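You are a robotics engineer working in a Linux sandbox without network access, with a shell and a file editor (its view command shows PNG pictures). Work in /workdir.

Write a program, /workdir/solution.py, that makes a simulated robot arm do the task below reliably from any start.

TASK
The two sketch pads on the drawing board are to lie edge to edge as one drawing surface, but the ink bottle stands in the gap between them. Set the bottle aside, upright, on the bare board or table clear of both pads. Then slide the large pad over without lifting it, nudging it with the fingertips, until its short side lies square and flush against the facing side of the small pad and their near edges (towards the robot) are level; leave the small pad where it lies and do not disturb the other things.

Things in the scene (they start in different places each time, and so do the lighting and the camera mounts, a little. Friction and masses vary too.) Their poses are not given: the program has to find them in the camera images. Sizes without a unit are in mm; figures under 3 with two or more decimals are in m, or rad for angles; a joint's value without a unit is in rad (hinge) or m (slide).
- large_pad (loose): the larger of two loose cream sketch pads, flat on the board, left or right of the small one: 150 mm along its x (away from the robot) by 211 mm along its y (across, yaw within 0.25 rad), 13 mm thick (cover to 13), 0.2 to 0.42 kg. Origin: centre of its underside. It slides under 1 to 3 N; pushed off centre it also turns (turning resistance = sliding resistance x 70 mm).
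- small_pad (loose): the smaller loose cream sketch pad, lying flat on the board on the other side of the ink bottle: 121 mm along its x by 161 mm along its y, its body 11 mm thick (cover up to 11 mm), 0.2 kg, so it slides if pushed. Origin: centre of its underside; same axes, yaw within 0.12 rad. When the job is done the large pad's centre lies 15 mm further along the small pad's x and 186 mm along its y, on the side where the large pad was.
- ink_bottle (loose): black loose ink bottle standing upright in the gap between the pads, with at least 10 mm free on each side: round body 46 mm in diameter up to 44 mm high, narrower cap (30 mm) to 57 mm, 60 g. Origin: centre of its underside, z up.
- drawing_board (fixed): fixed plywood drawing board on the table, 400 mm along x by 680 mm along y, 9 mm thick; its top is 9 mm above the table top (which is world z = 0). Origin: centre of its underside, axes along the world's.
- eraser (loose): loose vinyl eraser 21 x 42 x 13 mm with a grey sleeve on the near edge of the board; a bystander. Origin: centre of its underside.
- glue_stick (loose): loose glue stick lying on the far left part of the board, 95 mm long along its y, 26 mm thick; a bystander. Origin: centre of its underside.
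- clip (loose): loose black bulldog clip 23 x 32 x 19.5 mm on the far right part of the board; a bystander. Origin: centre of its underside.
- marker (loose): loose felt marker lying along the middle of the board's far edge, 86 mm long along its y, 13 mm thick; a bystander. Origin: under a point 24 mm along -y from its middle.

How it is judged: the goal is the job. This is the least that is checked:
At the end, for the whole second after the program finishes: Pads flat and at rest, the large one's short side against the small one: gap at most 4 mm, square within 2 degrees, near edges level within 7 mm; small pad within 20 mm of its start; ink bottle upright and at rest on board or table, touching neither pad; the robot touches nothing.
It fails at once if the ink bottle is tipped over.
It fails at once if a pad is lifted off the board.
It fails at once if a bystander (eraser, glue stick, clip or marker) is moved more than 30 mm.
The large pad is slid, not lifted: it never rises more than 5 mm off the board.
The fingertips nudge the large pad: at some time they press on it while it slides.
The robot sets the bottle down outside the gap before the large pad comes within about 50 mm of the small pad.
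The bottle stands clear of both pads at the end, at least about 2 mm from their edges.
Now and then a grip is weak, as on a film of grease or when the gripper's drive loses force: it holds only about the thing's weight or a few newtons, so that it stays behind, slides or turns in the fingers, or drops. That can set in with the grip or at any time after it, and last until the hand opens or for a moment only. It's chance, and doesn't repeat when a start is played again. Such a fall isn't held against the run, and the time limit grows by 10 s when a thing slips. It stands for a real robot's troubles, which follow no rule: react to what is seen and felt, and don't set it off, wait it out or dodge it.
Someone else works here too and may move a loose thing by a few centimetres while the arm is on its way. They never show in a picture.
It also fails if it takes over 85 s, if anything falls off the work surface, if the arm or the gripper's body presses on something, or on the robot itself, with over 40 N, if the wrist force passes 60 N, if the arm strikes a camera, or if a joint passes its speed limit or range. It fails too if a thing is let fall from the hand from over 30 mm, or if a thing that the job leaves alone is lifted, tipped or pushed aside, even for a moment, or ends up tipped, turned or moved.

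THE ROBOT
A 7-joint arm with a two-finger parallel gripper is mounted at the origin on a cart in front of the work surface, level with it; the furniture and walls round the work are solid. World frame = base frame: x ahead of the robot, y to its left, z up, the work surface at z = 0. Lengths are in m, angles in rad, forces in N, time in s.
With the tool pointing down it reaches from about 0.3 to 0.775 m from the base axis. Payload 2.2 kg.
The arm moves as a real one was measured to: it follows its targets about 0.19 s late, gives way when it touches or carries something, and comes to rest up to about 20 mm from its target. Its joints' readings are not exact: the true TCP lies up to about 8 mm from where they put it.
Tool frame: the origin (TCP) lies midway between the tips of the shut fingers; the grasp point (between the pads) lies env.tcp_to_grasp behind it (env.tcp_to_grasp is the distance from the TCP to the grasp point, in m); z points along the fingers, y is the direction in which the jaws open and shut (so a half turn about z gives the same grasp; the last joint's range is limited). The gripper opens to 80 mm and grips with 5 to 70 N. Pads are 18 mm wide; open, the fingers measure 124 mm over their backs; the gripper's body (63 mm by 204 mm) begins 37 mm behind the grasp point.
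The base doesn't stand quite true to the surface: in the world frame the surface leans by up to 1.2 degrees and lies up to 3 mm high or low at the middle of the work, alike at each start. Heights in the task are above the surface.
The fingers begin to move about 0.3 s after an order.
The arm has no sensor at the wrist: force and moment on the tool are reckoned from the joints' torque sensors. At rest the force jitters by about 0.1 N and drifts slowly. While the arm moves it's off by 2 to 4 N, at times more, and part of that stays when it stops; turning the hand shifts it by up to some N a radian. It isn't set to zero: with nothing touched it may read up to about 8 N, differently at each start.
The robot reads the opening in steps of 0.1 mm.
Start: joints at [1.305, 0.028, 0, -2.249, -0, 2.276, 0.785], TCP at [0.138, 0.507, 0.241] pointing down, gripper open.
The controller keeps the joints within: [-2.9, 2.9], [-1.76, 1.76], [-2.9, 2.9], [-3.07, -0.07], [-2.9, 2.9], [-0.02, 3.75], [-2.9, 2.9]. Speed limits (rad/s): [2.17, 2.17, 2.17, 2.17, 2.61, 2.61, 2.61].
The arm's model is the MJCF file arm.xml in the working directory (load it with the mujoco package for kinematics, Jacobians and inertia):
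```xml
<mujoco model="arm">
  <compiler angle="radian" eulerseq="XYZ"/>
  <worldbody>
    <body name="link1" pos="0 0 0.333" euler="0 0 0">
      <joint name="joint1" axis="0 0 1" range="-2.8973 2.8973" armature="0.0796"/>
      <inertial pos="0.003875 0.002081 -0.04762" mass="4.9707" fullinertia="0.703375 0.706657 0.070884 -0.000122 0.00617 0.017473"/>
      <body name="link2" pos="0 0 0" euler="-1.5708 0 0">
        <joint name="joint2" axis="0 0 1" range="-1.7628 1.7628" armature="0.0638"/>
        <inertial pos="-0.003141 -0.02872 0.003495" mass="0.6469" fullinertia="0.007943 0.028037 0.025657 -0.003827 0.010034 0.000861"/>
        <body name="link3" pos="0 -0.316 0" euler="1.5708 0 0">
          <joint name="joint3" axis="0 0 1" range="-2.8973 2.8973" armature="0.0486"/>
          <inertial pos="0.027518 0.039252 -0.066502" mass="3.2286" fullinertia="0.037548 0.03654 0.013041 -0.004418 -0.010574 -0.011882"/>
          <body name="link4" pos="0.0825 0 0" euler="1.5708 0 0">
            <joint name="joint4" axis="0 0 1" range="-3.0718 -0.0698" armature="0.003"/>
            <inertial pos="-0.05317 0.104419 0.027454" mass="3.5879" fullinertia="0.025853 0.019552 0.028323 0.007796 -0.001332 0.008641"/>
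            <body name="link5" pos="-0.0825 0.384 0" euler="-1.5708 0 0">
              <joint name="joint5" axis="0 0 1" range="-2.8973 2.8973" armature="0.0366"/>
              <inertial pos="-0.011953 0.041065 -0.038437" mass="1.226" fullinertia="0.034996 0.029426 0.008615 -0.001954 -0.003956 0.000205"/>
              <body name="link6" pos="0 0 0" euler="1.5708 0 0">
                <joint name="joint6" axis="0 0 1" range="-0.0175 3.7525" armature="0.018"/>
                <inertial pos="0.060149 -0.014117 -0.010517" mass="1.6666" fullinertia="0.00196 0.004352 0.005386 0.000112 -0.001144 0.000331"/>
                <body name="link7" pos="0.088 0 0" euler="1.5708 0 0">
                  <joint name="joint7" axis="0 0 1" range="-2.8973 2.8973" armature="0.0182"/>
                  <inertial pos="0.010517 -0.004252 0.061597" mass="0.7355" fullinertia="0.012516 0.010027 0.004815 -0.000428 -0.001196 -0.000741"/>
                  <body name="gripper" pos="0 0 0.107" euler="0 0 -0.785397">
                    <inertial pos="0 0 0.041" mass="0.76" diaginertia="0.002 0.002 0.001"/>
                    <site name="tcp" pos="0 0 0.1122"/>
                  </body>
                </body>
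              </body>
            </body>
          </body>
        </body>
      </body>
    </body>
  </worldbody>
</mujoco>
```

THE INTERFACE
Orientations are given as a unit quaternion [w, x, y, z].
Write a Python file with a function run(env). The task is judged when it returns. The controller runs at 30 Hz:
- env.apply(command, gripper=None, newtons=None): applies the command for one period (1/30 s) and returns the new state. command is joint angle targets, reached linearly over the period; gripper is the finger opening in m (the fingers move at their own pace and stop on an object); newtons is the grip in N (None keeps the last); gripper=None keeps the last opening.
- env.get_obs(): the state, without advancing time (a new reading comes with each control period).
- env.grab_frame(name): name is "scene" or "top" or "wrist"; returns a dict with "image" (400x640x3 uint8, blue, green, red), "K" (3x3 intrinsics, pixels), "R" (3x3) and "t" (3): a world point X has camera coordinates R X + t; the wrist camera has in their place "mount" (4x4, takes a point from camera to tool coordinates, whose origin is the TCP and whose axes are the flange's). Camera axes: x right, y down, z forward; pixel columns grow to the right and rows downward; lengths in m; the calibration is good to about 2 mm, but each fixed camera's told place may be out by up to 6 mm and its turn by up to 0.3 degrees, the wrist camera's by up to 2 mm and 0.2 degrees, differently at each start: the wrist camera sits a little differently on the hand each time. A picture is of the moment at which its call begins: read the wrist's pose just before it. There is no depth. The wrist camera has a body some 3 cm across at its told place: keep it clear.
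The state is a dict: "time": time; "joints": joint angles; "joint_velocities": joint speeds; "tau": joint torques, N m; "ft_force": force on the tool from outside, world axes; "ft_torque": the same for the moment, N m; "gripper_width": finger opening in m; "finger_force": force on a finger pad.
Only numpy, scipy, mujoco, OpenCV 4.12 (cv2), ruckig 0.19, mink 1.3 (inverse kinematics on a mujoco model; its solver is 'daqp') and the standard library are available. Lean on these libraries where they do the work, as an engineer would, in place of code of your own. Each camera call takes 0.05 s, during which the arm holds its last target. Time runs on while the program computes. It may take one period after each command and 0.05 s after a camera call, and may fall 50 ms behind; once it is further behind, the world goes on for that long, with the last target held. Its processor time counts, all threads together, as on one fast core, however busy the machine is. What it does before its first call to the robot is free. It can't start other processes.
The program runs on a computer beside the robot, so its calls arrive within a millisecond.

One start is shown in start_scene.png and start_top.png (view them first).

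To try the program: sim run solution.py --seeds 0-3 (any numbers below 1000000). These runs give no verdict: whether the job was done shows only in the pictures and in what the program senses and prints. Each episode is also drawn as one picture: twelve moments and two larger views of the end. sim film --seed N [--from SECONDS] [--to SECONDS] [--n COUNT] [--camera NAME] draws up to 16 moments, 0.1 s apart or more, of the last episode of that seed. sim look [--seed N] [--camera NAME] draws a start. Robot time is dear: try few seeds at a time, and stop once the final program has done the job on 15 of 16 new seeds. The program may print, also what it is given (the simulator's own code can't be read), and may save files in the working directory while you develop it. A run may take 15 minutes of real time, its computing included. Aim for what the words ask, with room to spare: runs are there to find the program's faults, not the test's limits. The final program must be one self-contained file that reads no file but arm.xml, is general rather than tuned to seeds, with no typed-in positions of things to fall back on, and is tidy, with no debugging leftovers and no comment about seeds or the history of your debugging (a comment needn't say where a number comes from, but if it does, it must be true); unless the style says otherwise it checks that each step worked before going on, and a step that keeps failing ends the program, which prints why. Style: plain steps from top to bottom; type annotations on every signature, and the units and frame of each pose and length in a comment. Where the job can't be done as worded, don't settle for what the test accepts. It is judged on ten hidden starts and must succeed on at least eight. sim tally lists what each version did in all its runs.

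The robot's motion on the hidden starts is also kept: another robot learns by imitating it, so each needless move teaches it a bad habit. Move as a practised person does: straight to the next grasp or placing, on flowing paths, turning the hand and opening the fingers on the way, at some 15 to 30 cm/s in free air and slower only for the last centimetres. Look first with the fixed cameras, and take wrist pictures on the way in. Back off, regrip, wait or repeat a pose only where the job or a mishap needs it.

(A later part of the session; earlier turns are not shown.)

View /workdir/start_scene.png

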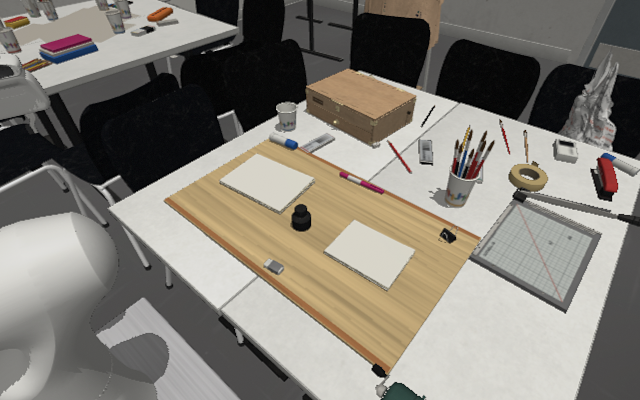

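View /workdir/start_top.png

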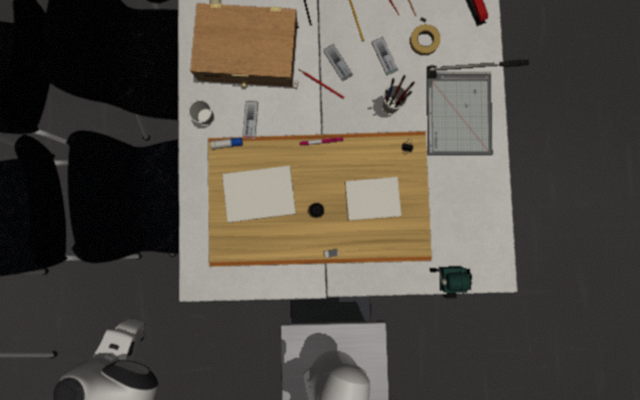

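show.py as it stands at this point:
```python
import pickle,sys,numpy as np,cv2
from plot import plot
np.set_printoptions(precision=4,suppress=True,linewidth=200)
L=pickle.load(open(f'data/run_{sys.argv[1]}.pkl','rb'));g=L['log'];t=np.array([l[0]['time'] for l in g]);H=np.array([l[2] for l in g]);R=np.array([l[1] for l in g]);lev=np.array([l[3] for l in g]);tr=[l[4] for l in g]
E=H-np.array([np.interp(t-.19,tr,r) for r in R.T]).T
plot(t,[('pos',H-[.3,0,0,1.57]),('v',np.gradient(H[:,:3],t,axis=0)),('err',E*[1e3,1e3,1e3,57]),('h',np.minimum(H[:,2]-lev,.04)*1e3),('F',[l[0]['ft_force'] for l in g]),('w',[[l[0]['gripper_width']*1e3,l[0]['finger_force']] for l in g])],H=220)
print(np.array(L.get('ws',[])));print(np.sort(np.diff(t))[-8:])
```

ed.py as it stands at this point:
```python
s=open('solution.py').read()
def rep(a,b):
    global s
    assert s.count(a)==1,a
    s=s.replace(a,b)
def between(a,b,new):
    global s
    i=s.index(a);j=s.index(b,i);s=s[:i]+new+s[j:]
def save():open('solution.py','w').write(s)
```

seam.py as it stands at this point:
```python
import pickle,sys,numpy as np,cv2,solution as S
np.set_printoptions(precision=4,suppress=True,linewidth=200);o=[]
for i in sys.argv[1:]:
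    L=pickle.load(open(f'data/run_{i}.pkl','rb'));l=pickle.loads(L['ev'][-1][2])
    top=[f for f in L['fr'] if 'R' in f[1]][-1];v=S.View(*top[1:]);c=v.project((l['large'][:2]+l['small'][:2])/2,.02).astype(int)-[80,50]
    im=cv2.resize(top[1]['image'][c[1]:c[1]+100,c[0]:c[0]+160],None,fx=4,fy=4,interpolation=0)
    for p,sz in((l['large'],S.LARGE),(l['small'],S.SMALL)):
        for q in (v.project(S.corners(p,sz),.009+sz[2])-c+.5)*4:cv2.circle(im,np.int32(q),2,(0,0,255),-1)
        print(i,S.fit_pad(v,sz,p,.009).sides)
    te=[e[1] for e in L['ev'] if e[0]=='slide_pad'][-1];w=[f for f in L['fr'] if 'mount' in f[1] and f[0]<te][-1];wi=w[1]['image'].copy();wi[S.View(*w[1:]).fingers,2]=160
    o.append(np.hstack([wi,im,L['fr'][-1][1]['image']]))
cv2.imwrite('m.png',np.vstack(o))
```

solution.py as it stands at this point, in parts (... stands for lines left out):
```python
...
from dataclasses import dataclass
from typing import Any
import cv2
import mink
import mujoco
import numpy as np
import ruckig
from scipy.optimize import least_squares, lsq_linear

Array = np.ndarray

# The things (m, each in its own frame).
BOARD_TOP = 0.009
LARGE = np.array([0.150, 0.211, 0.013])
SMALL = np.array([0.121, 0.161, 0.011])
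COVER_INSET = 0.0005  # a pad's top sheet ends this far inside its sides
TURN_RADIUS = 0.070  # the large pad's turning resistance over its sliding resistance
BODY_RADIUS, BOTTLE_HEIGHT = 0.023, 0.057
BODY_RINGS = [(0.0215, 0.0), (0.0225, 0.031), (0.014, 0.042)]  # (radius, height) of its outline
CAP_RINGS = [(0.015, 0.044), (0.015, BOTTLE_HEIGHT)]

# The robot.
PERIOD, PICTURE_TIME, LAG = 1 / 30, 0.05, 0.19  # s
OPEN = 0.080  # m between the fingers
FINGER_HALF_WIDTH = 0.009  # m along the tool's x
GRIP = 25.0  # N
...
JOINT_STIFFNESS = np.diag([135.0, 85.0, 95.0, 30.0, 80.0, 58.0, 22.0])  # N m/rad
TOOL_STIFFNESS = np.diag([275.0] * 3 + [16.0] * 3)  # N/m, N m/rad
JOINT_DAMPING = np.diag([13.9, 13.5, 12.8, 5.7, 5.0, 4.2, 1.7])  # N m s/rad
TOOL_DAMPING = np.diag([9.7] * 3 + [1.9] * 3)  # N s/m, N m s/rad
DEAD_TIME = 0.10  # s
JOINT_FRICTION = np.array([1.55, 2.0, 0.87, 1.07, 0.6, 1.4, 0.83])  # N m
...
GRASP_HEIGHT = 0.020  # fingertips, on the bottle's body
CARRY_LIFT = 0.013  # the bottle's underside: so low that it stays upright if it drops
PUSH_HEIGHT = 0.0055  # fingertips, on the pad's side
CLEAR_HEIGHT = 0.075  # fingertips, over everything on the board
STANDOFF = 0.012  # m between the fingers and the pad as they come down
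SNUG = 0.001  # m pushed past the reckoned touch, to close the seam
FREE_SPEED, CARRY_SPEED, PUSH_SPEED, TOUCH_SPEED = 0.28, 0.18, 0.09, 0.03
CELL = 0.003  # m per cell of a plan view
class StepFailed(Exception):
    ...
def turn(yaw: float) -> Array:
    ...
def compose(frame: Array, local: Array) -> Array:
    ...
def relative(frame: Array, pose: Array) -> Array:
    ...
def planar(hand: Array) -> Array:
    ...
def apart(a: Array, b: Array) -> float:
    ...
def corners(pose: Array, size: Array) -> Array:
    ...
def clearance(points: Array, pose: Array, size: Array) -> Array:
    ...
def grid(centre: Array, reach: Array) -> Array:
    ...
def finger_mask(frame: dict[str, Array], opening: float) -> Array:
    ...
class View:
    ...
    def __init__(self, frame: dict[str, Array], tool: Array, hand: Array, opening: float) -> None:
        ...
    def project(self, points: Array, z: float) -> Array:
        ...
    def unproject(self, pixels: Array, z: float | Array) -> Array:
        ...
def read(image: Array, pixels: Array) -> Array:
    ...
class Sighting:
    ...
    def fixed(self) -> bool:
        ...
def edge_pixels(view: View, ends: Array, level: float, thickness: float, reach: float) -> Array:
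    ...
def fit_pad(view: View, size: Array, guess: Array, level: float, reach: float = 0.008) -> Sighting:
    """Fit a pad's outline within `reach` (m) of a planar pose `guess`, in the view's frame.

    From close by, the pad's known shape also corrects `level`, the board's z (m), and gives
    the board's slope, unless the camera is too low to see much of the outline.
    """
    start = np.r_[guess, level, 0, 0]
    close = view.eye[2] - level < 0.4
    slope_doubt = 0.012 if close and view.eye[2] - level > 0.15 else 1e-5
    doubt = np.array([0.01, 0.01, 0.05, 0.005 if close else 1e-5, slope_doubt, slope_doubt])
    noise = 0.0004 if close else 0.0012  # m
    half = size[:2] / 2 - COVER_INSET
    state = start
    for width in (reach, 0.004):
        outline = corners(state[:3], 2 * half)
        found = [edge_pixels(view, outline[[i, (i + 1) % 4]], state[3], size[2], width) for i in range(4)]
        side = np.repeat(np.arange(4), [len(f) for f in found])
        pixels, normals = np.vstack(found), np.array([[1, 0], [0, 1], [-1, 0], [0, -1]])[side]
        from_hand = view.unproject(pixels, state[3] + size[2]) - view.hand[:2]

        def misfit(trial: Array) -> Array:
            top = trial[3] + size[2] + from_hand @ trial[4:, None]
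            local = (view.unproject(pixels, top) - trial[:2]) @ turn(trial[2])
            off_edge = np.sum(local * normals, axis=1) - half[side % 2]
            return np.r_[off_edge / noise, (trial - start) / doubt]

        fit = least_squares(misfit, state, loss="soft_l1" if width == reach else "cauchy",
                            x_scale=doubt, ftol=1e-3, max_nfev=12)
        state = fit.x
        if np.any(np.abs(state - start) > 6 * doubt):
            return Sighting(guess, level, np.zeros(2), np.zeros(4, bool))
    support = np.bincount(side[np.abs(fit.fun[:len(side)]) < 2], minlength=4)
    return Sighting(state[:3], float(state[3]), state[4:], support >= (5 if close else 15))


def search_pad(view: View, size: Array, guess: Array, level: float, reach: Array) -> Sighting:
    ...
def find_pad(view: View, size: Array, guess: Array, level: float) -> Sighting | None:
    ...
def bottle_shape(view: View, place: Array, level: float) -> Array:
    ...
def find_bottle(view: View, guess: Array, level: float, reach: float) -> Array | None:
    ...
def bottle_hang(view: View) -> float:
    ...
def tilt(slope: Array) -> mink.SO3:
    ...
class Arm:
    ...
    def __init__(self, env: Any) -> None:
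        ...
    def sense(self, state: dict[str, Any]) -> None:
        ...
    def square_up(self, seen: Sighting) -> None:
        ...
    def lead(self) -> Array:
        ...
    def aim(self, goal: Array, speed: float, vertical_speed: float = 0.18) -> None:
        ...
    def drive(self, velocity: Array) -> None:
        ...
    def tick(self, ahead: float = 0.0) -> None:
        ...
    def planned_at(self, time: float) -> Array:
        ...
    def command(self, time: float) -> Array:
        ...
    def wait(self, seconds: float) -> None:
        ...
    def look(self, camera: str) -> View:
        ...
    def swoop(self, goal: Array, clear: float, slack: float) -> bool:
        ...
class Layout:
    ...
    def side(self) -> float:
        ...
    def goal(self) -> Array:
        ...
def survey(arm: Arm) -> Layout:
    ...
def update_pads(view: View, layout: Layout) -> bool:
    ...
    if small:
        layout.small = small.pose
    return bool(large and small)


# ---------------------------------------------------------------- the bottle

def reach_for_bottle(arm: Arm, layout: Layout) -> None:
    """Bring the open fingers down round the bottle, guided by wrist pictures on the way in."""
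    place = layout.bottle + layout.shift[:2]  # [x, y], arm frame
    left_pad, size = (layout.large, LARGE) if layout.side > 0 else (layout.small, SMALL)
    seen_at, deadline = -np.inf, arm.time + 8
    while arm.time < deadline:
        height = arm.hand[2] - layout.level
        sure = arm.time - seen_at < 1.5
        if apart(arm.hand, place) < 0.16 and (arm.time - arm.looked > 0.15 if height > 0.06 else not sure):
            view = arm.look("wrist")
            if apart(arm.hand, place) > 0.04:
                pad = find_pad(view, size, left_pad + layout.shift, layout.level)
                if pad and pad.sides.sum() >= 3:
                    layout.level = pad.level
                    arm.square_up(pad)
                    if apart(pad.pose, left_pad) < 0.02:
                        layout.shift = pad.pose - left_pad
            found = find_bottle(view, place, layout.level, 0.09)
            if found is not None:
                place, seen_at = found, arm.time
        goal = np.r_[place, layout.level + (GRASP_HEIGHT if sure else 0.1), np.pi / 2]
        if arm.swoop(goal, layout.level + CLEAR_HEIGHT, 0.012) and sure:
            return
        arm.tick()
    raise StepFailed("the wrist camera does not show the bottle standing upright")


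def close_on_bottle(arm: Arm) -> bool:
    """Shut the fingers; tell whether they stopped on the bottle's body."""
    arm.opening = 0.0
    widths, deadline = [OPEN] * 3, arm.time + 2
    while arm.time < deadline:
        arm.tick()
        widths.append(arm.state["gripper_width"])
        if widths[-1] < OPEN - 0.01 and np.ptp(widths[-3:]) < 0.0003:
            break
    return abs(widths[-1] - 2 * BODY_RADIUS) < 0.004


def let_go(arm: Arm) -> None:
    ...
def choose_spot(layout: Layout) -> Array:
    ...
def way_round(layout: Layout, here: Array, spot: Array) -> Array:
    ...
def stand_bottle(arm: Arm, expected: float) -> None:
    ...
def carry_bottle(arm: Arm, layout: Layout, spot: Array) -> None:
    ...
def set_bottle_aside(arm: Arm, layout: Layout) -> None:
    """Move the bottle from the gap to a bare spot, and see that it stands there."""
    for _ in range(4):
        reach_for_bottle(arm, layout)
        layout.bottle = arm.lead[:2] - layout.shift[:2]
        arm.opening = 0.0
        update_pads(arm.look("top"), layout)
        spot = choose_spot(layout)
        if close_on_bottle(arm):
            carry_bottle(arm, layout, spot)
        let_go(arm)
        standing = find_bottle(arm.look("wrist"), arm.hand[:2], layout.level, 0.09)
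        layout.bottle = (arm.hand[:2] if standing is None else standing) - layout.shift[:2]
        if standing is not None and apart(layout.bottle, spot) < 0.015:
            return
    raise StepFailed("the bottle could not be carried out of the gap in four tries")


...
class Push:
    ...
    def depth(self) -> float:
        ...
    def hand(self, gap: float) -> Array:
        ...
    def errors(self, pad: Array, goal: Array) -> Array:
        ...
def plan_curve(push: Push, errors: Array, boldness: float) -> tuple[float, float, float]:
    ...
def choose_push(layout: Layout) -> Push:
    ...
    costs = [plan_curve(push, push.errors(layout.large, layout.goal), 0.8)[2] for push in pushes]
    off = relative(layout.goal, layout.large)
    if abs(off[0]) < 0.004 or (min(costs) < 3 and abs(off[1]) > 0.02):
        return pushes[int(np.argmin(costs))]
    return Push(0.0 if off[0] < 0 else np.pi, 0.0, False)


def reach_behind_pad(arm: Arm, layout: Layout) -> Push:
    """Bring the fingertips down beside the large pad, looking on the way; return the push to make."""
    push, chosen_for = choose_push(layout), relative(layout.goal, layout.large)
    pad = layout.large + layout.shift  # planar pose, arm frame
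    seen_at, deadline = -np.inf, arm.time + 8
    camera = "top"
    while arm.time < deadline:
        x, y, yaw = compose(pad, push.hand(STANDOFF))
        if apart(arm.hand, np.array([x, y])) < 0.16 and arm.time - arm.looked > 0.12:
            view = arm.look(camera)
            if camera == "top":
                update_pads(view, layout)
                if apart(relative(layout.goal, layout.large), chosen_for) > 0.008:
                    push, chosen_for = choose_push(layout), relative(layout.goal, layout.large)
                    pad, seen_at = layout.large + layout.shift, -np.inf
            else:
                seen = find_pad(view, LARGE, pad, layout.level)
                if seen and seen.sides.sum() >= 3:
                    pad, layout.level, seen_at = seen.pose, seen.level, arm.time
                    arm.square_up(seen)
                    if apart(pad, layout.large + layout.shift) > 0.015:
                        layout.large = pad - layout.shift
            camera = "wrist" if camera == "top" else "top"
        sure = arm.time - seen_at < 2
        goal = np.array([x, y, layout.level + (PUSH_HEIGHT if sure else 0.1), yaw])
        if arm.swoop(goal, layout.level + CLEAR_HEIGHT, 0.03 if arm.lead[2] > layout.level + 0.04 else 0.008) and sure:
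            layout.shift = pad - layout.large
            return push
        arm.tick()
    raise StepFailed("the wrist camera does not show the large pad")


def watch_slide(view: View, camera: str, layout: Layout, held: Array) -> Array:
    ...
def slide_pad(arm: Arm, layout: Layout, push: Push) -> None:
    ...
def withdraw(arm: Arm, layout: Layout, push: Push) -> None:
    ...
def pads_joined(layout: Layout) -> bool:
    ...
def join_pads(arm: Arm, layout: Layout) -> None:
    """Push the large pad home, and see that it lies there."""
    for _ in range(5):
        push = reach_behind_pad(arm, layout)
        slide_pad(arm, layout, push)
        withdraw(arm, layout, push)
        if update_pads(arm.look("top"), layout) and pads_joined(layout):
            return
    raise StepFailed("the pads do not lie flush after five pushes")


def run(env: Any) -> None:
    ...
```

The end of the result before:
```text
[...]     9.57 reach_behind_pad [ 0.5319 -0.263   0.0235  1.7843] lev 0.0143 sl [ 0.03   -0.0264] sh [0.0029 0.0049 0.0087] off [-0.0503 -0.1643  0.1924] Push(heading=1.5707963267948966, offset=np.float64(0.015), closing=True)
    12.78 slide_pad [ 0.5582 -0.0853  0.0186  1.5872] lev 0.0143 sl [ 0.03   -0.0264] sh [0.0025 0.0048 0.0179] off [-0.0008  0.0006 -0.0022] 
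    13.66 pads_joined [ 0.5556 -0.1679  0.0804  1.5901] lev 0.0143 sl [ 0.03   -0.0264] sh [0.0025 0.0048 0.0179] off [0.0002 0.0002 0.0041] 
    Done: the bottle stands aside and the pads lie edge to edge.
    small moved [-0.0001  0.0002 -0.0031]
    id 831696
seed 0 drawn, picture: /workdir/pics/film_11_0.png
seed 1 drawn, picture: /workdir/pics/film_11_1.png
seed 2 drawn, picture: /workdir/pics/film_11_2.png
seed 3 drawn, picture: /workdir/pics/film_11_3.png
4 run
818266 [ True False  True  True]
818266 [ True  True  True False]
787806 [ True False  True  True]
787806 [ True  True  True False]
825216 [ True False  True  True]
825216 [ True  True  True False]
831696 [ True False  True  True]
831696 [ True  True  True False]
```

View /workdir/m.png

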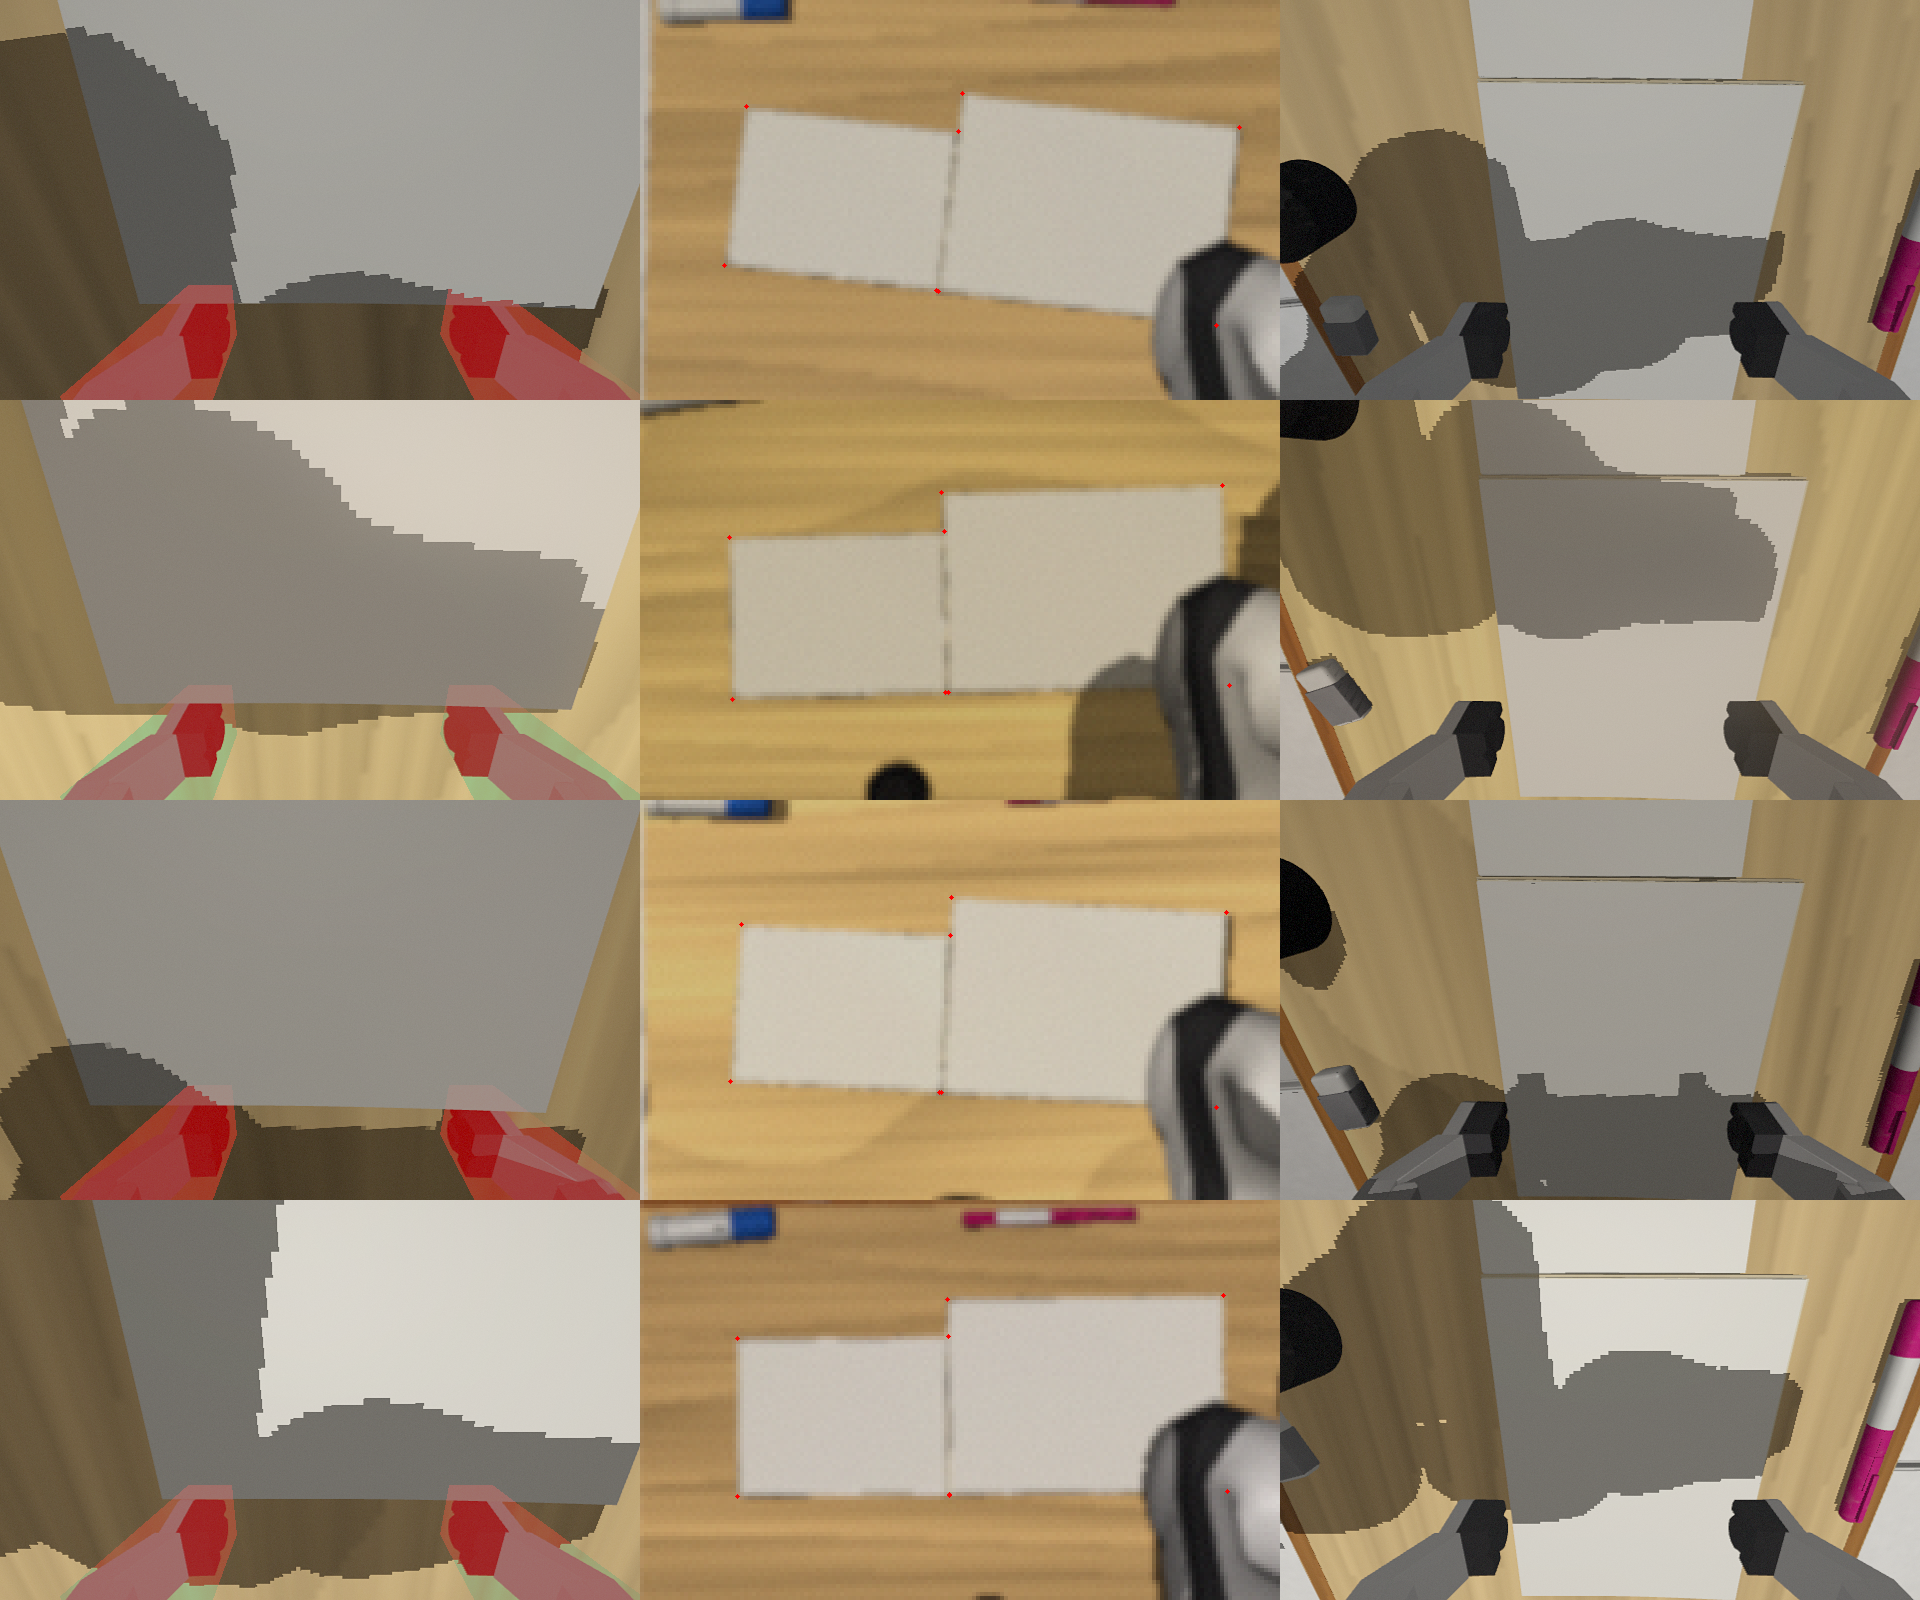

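```bash
cd /workdir; cat > t8.py <<'E'
import pickle,sys,numpy as np,cv2,solution as S
from scipy.optimize import least_squares
np.set_printoptions(precision=4,suppress=True,linewidth=200);N=np.array([[1,0],[0,1],[-1,0],[0,-1]])
for i in (836024,818266,787806,825216,831696):
    L=pickle.load(open(f'data/run_{i}.pkl','rb'));E={e[0]:(e[1],pickle.loads(e[2])) for e in L['ev']};l=E['close_on_bottle'][1];D=[];P=[]
    v=S.View(*L['fr'][0][1:]);ins=[]
    for sz,p in((S.LARGE,E['survey'][1]['large']),(S.SMALL,E['survey'][1]['small'])):
        c=S.corners(p,sz);d=[np.median(((v.unproject(S.edge_pixels(v,c[[k,(k+1)%4]],.009,sz[2],.004),.009+sz[2])-p[:2])@S.turn(p[2]))@N[k]) for k in range(4)];ins+=[sz[0]-d[0]-d[2],sz[1]-d[1]-d[3]]
    print(i,'size deficit',np.array(ins)*1e3,E['survey'][1]['bottle'])
    st={round(g[0]['time'],3):g[0] for g in L['log']}
    import mujoco;m=mujoco.MjModel.from_xml_path('arm.xml');dd=mujoco.MjData(m)
    for t,f,tool,hand,w in L['fr']:
        if 'R' in f or t>E['reach_behind_pad'][0]:continue
        v=S.View(f,tool,hand,w)
        if t<E['let_go'][0]+.1:print('  %.2f'%t,hand[:3],S.find_bottle(v,hand[:2],l['level'],.2),round(S.bottle_hang(v),4))
        dd.qpos[:]=st[round(t,3)]['joints'];mujoco.mj_kinematics(m,dd);tool=tool.copy();tool[:3,:3]=dd.site_xmat[0].reshape(3,3);v=S.View(f,tool,hand,w)
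        for sz,p in((S.LARGE,l['large']),(S.SMALL,l['small'])):
            s=S.find_pad(v,sz,p+l['shift'],l['level'])
            if s and s.sides.sum()>=3:
                c=S.corners(s.pose,sz);D+=[(v,len(P),sz,k,S.edge_pixels(v,c[[k,(k+1)%4]],s.level,sz[2],.004)) for k in range(4) if s.sides[k]];P.append(np.r_[s.pose,s.level])
    def res(p,R):
        r=[]
        for v,n,sz,k,px in D:
            q=p[3+4*n:][:4];X=v.unproject(px,q[3]+sz[2]);d=np.linalg.norm((X-q[:2])@S.turn(q[2])-sz[:2]*[.5,-.5],axis=1)
            z=q[3]+sz[2]+(X-v.hand[:2])@p[:2]+p[2]*np.maximum(1-d/R,0)**2
            r.append(((v.unproject(px,z[:,None])-q[:2])@S.turn(q[2]))@N[k]-sz[k%2]/2+.0005)
        return np.concatenate(r)*1e3
    for R in(1e-6,.06,.09,.13):
        r=least_squares(res,np.r_[0,0,0,np.ravel(P)],loss='soft_l1',f_scale=.1,x_scale=.01,args=(R,),max_nfev=40);print('   curl',R,r.x[:3],np.median(abs(r.fun)).round(3),r.x[6::4])
E
python t8.py; python show.py 818266
```

View /workdir/p.png

```text
836024 size deficit [1.3424 3.0318 1.7511 2.3172] [0.5814 0.0433]
  2.20 [0.4779 0.1519 0.1413] None 0.0
  2.45 [0.5261 0.1019 0.1212] [0.5883 0.048 ] 0.0
  2.70 [0.5687 0.0577 0.1079] [0.5876 0.0468] 0.0461
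  2.95 [0.581  0.0417 0.0839] [0.588  0.0463] 0.06
  4.08 [0.5877 0.0479 0.0289] [0.5873 0.0459] 0.0104
  4.33 [0.5888 0.0479 0.0313] [0.5886 0.0442] 0.0099
  4.58 [0.5876 0.0459 0.0429] [0.588  0.0344] 0.01
  4.83 [0.5681 0.0333 0.0442] [0.5686 0.0208] 0.0098
  5.08 [0.5288 0.0209 0.0442] [0.5293 0.0084] 0.0098
  5.33 [0.4844 0.0075 0.0431] [ 0.4849 -0.0042] 0.0097
  5.58 [ 0.4439 -0.011   0.0431] [ 0.4445 -0.0227] 0.01
  5.83 [ 0.4212 -0.0394  0.043 ] [ 0.4217 -0.0511] 0.0097
  7.98 [ 0.4004 -0.0809  0.0193] [ 0.4005 -0.0775] 0.009
   curl 1e-06 [ 0.0378 -0.0087  0.1848] 0.062 [0.0071 0.0093 0.0069 0.1883 0.0078 0.0087]
   curl 0.06 [ 0.0337 -0.0043  0.0032] 0.051 [0.0074 0.0089 0.0078 0.1842 0.0083 0.009 ]
   curl 0.09 [ 0.0309 -0.0017  0.0031] 0.043 [0.0076 0.0086 0.0084 0.1775 0.0086 0.0092]
   curl 0.13 [0.0287 0.0007 0.003 ] 0.047 [0.0076 0.0082 0.0089 0.1859 0.0088 0.0094]
818266 size deficit [0.843  1.5225 1.2775 1.6787] [0.5076 0.0286]
  2.10 [0.4179 0.1431 0.141 ] None 0.0
  2.35 [0.4582 0.0894 0.1211] [0.5101 0.0391] 0.0
  2.60 [0.4903 0.0445 0.1155] [0.5098 0.0368] 0.0441
  2.85 [0.5055 0.0344 0.1023] [0.5105 0.0361] 0.06
  3.10 [0.5105 0.0363 0.0751] [0.5106 0.0373] 0.0466
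  4.27 [0.5107 0.0373 0.0383] [0.5098 0.0365] 0.0119
  4.52 [0.5117 0.0373 0.0403] [0.511  0.0353] 0.0119
  4.77 [0.5092 0.0383 0.0505] [0.5092 0.0295] 0.0119
  5.02 [0.4895 0.0535 0.0522] [0.4896 0.0437] 0.0119
  5.27 [0.4531 0.0697 0.0523] [0.4532 0.06  ] 0.0119
  5.52 [0.4119 0.0876 0.0511] [0.4113 0.0772] 0.0119
  6.87 [0.389  0.1005 0.0345] [0.3906 0.1023] 0.0119
   curl 1e-06 [ 0.0392 -0.0219 -0.4514] 0.105 [0.0066 0.0093 0.0102 0.0127 0.0138]
   curl 0.06 [ 0.0301 -0.0168  0.0021] 0.072 [0.0073 0.0094 0.0108 0.0125 0.0133]
   curl 0.09 [ 0.0242 -0.0144  0.0025] 0.048 [0.0082 0.0097 0.0111 0.0123 0.0129]
   curl 0.13 [ 0.0125 -0.0107  0.0035] 0.043 [0.0102 0.0107 0.0116 0.0119 0.0124]
787806 size deficit [1.7923 2.6703 2.0986 1.8035] [0.5578 0.0442]
  2.17 [0.4624 0.149  0.139 ] None 0.0
  2.42 [0.5091 0.0983 0.1195] None 0.0
  2.67 [0.5486 0.0556 0.1096] [0.564 0.038] 0.0328
  2.92 [0.5595 0.0423 0.1094] [0.5643 0.0394] 0.0588
  3.17 [0.5591 0.0417 0.1068] [0.5642 0.0393] 0.0594
  3.42 [0.5623 0.0423 0.0756] [0.5656 0.039 ] 0.0477
  4.66 [0.5657 0.0394 0.0329] [0.5634 0.0385] 0.0134
  4.91 [0.5663 0.0394 0.0342] [0.5641 0.0377] 0.0134
  5.16 [0.5647 0.0389 0.043 ] [0.5632 0.0314] 0.0134
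  5.41 [0.5459 0.0531 0.0461] [0.5447 0.0436] 0.0134
  5.66 [0.509  0.0743 0.0471] [0.5079 0.0641] 0.0134
  5.91 [0.4682 0.0957 0.0456] [0.4669 0.0864] 0.0134
  6.16 [0.4376 0.1237 0.0457] [0.4363 0.1141] 0.0134
  7.64 [0.4046 0.1778 0.028 ] [0.4052 0.1806] 0.0142
   curl 1e-06 [ 0.0322 -0.0245 -0.0153] 0.097 [0.0116 0.0107 0.0085 0.012  0.0089 0.0125 0.0088 0.0131 0.0123 0.0106 0.0124 0.0132]
   curl 0.06 [ 0.0275 -0.0185  0.0023] 0.073 [0.0118 0.0102 0.0095 0.0107 0.0097 0.011  0.0096 0.0116 0.0112 0.0107 0.0121 0.0128]
   curl 0.09 [ 0.0248 -0.0158  0.0025] 0.058 [0.0118 0.0098 0.0099 0.0102 0.0101 0.0105 0.01   0.0112 0.0108 0.0108 0.0118 0.0124]
   curl 0.13 [ 0.0213 -0.0131  0.0028] 0.06 [0.0117 0.0094 0.0104 0.0097 0.0104 0.01   0.0103 0.0107 0.0104 0.0108 0.0114 0.0119]
825216 size deficit [0.9199 2.15   0.8514 1.4259] [0.5522 0.0249]
  2.20 [0.4561 0.1357 0.1406] None 0.0
  2.45 [0.5004 0.0839 0.1202] [0.5536 0.0292] 0.0
  2.70 [0.5387 0.0388 0.1065] [0.5529 0.0286] 0.0475
  2.95 [0.5481 0.0261 0.0837] [0.5529 0.0287] 0.06
  4.02 [0.553  0.0286 0.0328] [0.5518 0.0272] 0.0119
  4.27 [0.554  0.0287 0.0349] [0.5528 0.0257] 0.0119
  4.52 [0.5521 0.0284 0.0453] [0.552  0.0176] 0.0119
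  4.77 [0.5328 0.0447 0.0468] [0.5323 0.0337] 0.0119
  5.02 [0.4971 0.0664 0.0466] [0.497  0.0564] 0.0119
  5.27 [0.4569 0.0883 0.0456] [0.4568 0.079 ] 0.0119
  5.52 [0.4187 0.1097 0.0457] [0.4186 0.1004] 0.0119
  6.90 [0.3789 0.1355 0.0277] [0.3808 0.1382] 0.0127
   curl 1e-06 [ 0.044  -0.0304 -0.0029] 0.09 [0.0057 0.0099 0.0121 0.0084 0.011  0.0119]
   curl 0.06 [ 0.0367 -0.0227  0.0018] 0.068 [0.0067 0.0097 0.0108 0.009  0.0106 0.0114]
   curl 0.09 [ 0.0309 -0.0176  0.0022] 0.052 [0.0073 0.0094 0.01   0.0094 0.0102 0.0109]
   curl 0.13 [ 0.0218 -0.0097  0.0032] 0.05 [0.008  0.0089 0.0088 0.0099 0.0096 0.0101]
831696 size deficit [0.7365 1.1416 1.0465 1.913 ] [0.5051 0.0348]
  2.08 [0.4148 0.1493 0.1411] None 0.0
  2.33 [0.4554 0.0954 0.1208] [0.5125 0.0434] 0.0
  2.58 [0.4897 0.0492 0.1063] [0.5094 0.0453] 0.0504
  2.83 [0.5068 0.0379 0.0934] [0.5098 0.0444] 0.06
  3.08 [0.5097 0.0419 0.075 ] [0.5101 0.0446] 0.06
  4.24 [0.5103 0.0452 0.0308] [0.5093 0.0443] 0.0112
  4.49 [0.5116 0.0452 0.0336] [0.5108 0.0425] 0.0112
  4.74 [0.5087 0.0454 0.0452] [0.5087 0.035 ] 0.0112
  4.99 [0.4887 0.0597 0.0454] [0.4888 0.0493] 0.0112
  5.24 [0.4536 0.0789 0.0445] [0.4536 0.069 ] 0.0112
  6.69 [0.3943 0.1122 0.0268] [0.3967 0.1138] 0.0119
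   curl 1e-06 [ 0.0419 -0.024   0.0507] 0.119 [0.0115 0.0081 0.0104 0.0124 0.0135]
   curl 0.06 [ 0.0339 -0.0186  0.0022] 0.075 [0.0107 0.0089 0.0105 0.0121 0.0126]
   curl 0.09 [ 0.028  -0.0159  0.0025] 0.05 [0.0107 0.0093 0.0107 0.0119 0.0123]
   curl 0.13 [ 0.0169 -0.013   0.0034] 0.053 [0.0111 0.0099 0.0111 0.0116 0.012 ]
[[10.5     0.1151 -0.0077 -1.5692  0.     -0.0024  0.0212  0.0143  0.0129 -0.1671  0.2272]
 [10.6833  0.1151 -0.0077 -1.5692  0.0001 -0.0021  0.0242  0.0143  0.01   -0.153   0.1951]
 [10.8667  0.1152 -0.0077 -1.5684  0.0001 -0.0021  0.0242  0.014   0.007  -0.1359  0.1627]
 [11.05    0.1152 -0.0077 -1.5684  0.0001 -0.0016  0.0254  0.014   0.0043 -0.1189  0.1306]
 [11.2333  0.1153 -0.0077 -1.5681  0.0001 -0.0016  0.0254  0.0137  0.002  -0.1025  0.1036]
 [11.4167  0.1153 -0.0077 -1.5681  0.0003 -0.001   0.0272  0.0137  0.0003 -0.0873  0.0771]
 [11.6     0.1153 -0.0077 -1.568   0.0003 -0.001   0.0272  0.0135 -0.0008 -0.071   0.0544]
 [11.7833  0.1153 -0.0077 -1.568   0.0002 -0.0004  0.0274  0.0135 -0.0011 -0.0548  0.0341]
 [11.9667  0.1153 -0.0076 -1.5674  0.0002 -0.0004  0.0274  0.0133 -0.0011 -0.0391  0.0172]
 [12.15    0.1153 -0.0076 -1.5674  0.0002  0.      0.0284  0.0133 -0.0008 -0.0268  0.0053]
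 [12.3333  0.1153 -0.0076 -1.5676  0.0002  0.      0.0284  0.0132 -0.0006 -0.0172  0.0014]
 [12.5167  0.1153 -0.0076 -1.5676  0.0002  0.0003  0.0284  0.0132 -0.0003 -0.0107  0.0008]
 [12.7     0.1153 -0.0076 -1.5671  0.0002  0.0003  0.0284  0.0131 -0.0002 -0.0058  0.0014]]
[0.0834 0.0834 0.0834 0.0834 0.0834 0.0834 0.0834 0.1334]
```

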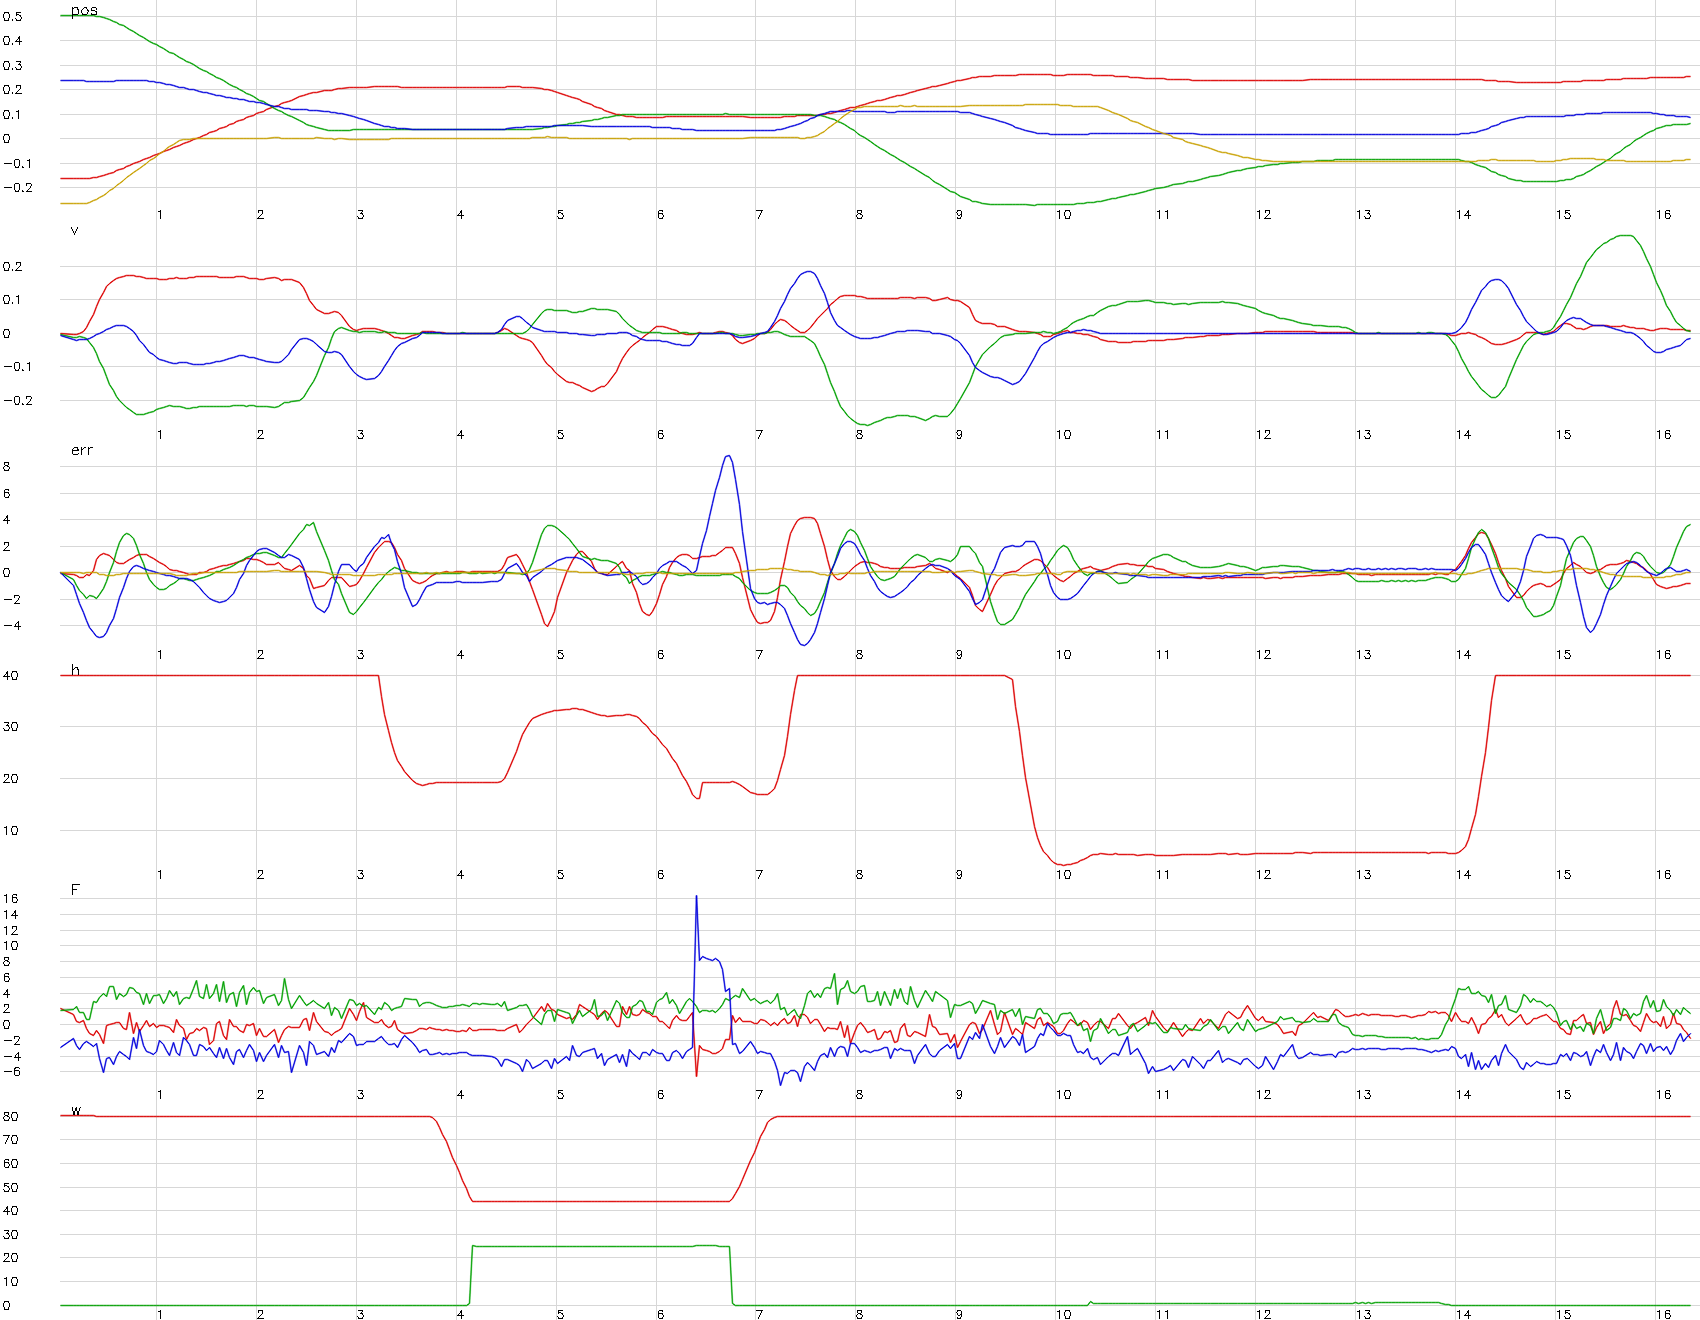

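```bash
cd /workdir; python - <<'E'
from ed import *
rep("COVER_INSET = 0.0005  # a pad's top sheet ends this far inside its sides\n","COVER_INSET = 0.0007  # a pad's top sheet ends this far inside its sides\nCURL_HEIGHT, CURL_REACH = 0.0028, 0.11  # the sheet's far right corner curls up, as wrist pictures show\n")
rep("        from_hand = view.unproject(pixels, state[3] + size[2]) - view.hand[:2]\n","""        points = view.unproject(pixels, state[3] + size[2])
        curl = CURL_HEIGHT * np.maximum(1 - np.linalg.norm(points - outline[0], axis=1) / CURL_REACH, 0) ** 2
""")
rep("""            top = trial[3] + size[2] + from_hand @ trial[4:, None]
            local = (view.unproject(pixels, top)""","""            top = trial[3] + size[2] + curl + (points - view.hand[:2]) @ trial[4:]
            local = (view.unproject(pixels, top[:, None])""")
save()
E
cat > t9.py <<'E'
import pickle,sys,numpy as np,cv2,solution as S,time
np.set_printoptions(precision=4,suppress=True,linewidth=200);o=[]
for i in sys.argv[1:]:
    L=pickle.load(open(f'data/run_{i}.pkl','rb'));E={e[0]:(e[1],pickle.loads(e[2])) for e in L['ev']};l=E['survey'][1];print(i)
    for t,f,tool,hand,w in L['fr']:
        if 'R' in f or t>E['reach_for_bottle'][0]:continue
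        v=S.View(f,tool,hand,w);im=f['image'].copy()
        for sz,p in((S.LARGE,l['large']),(S.SMALL,l['small'])):
            if p[1]<0:continue
            t0=time.time();s=S.find_pad(v,sz,p,.009)
            if s:
                print(' %.2f'%t,s.pose-p,round(s.level,4),s.slope,s.sides*1,round(time.time()-t0,3));cv2.polylines(im,[np.int32(v.project(S.corners(s.pose,sz),s.level+sz[2]))],1,(0,0,255))
        if t<3:o.append(im)
cv2.imwrite('m.png',cv2.resize(np.vstack([np.hstack(o[i:i+4]) for i in (0,4,8)]),None,fx=.7,fy=.7))
E
python t9.py 818266 787806 825216 831696 836024
```

View /workdir/m.png

```text
818266
 2.10 [0.0004 0.0036 0.0205] 0.0125 [ 0.0119 -0.0128] [1 0 1 1] 0.043
 2.35 [-0.0008  0.0037  0.023 ] 0.0148 [0.0013 0.006 ] [1 0 1 1] 0.012
 2.60 [-0.0018  0.0027  0.0289] 0.0145 [0.0027 0.006 ] [1 0 0 1] 0.031
 2.85 [-0.0001  0.0023  0.0308] 0.0121 [0.0012 0.0017] [1 0 0 1] 0.028
787806
 2.17 [ 0.0055 -0.0022  0.0111] 0.0163 [ 0.0007 -0.0184] [1 0 1 1] 0.013
 2.42 [ 0.0061 -0.0039  0.0194] 0.0113 [-0.0021  0.0058] [1 0 1 1] 0.013
 2.67 [ 0.0035 -0.0044  0.0278] 0.0116 [0.0003 0.0038] [1 0 1 1] 0.01
 2.92 [ 0.0033 -0.0048  0.0241] 0.012 [-0.0002  0.0012] [1 0 1 1] 0.009
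 3.17 [ 0.0032 -0.0048  0.024 ] 0.012 [-0.0001  0.001 ] [0 0 1 1] 0.032
825216
 2.20 [ 0.0016 -0.0019  0.0204] 0.007 [ 0.03  -0.002] [1 0 1 1] 0.011
 2.45 [-0.002  -0.0011  0.0192] 0.0108 [-0.0029  0.005 ] [1 0 1 1] 0.009
 2.70 [-0.0035 -0.0009  0.0237] 0.0116 [0.0005 0.0024] [1 0 1 1] 0.009
831696
 2.33 [0.0031 0.0091 0.011 ] 0.0143 [ 0.0067 -0.0054] [1 0 1 1] 0.029
 2.58 [0.0012 0.0097 0.0167] 0.0126 [0.0021 0.0028] [1 0 1 1] 0.027
836024
 2.20 [0.0058 0.0044 0.023 ] 0.0081 [ 0.0342 -0.0036] [1 0 1 1] 0.011
 2.45 [0.0025 0.0041 0.0206] 0.0093 [-0.      0.0066] [1 0 1 1] 0.009
 2.70 [0.0015 0.003  0.0191] 0.0098 [-0.0034  0.0088] [1 0 1 1] 0.01
 2.95 [0.0016 0.0025 0.0201] 0.0108 [-0.0016  0.0017] [1 0 0 1] 0.032
```

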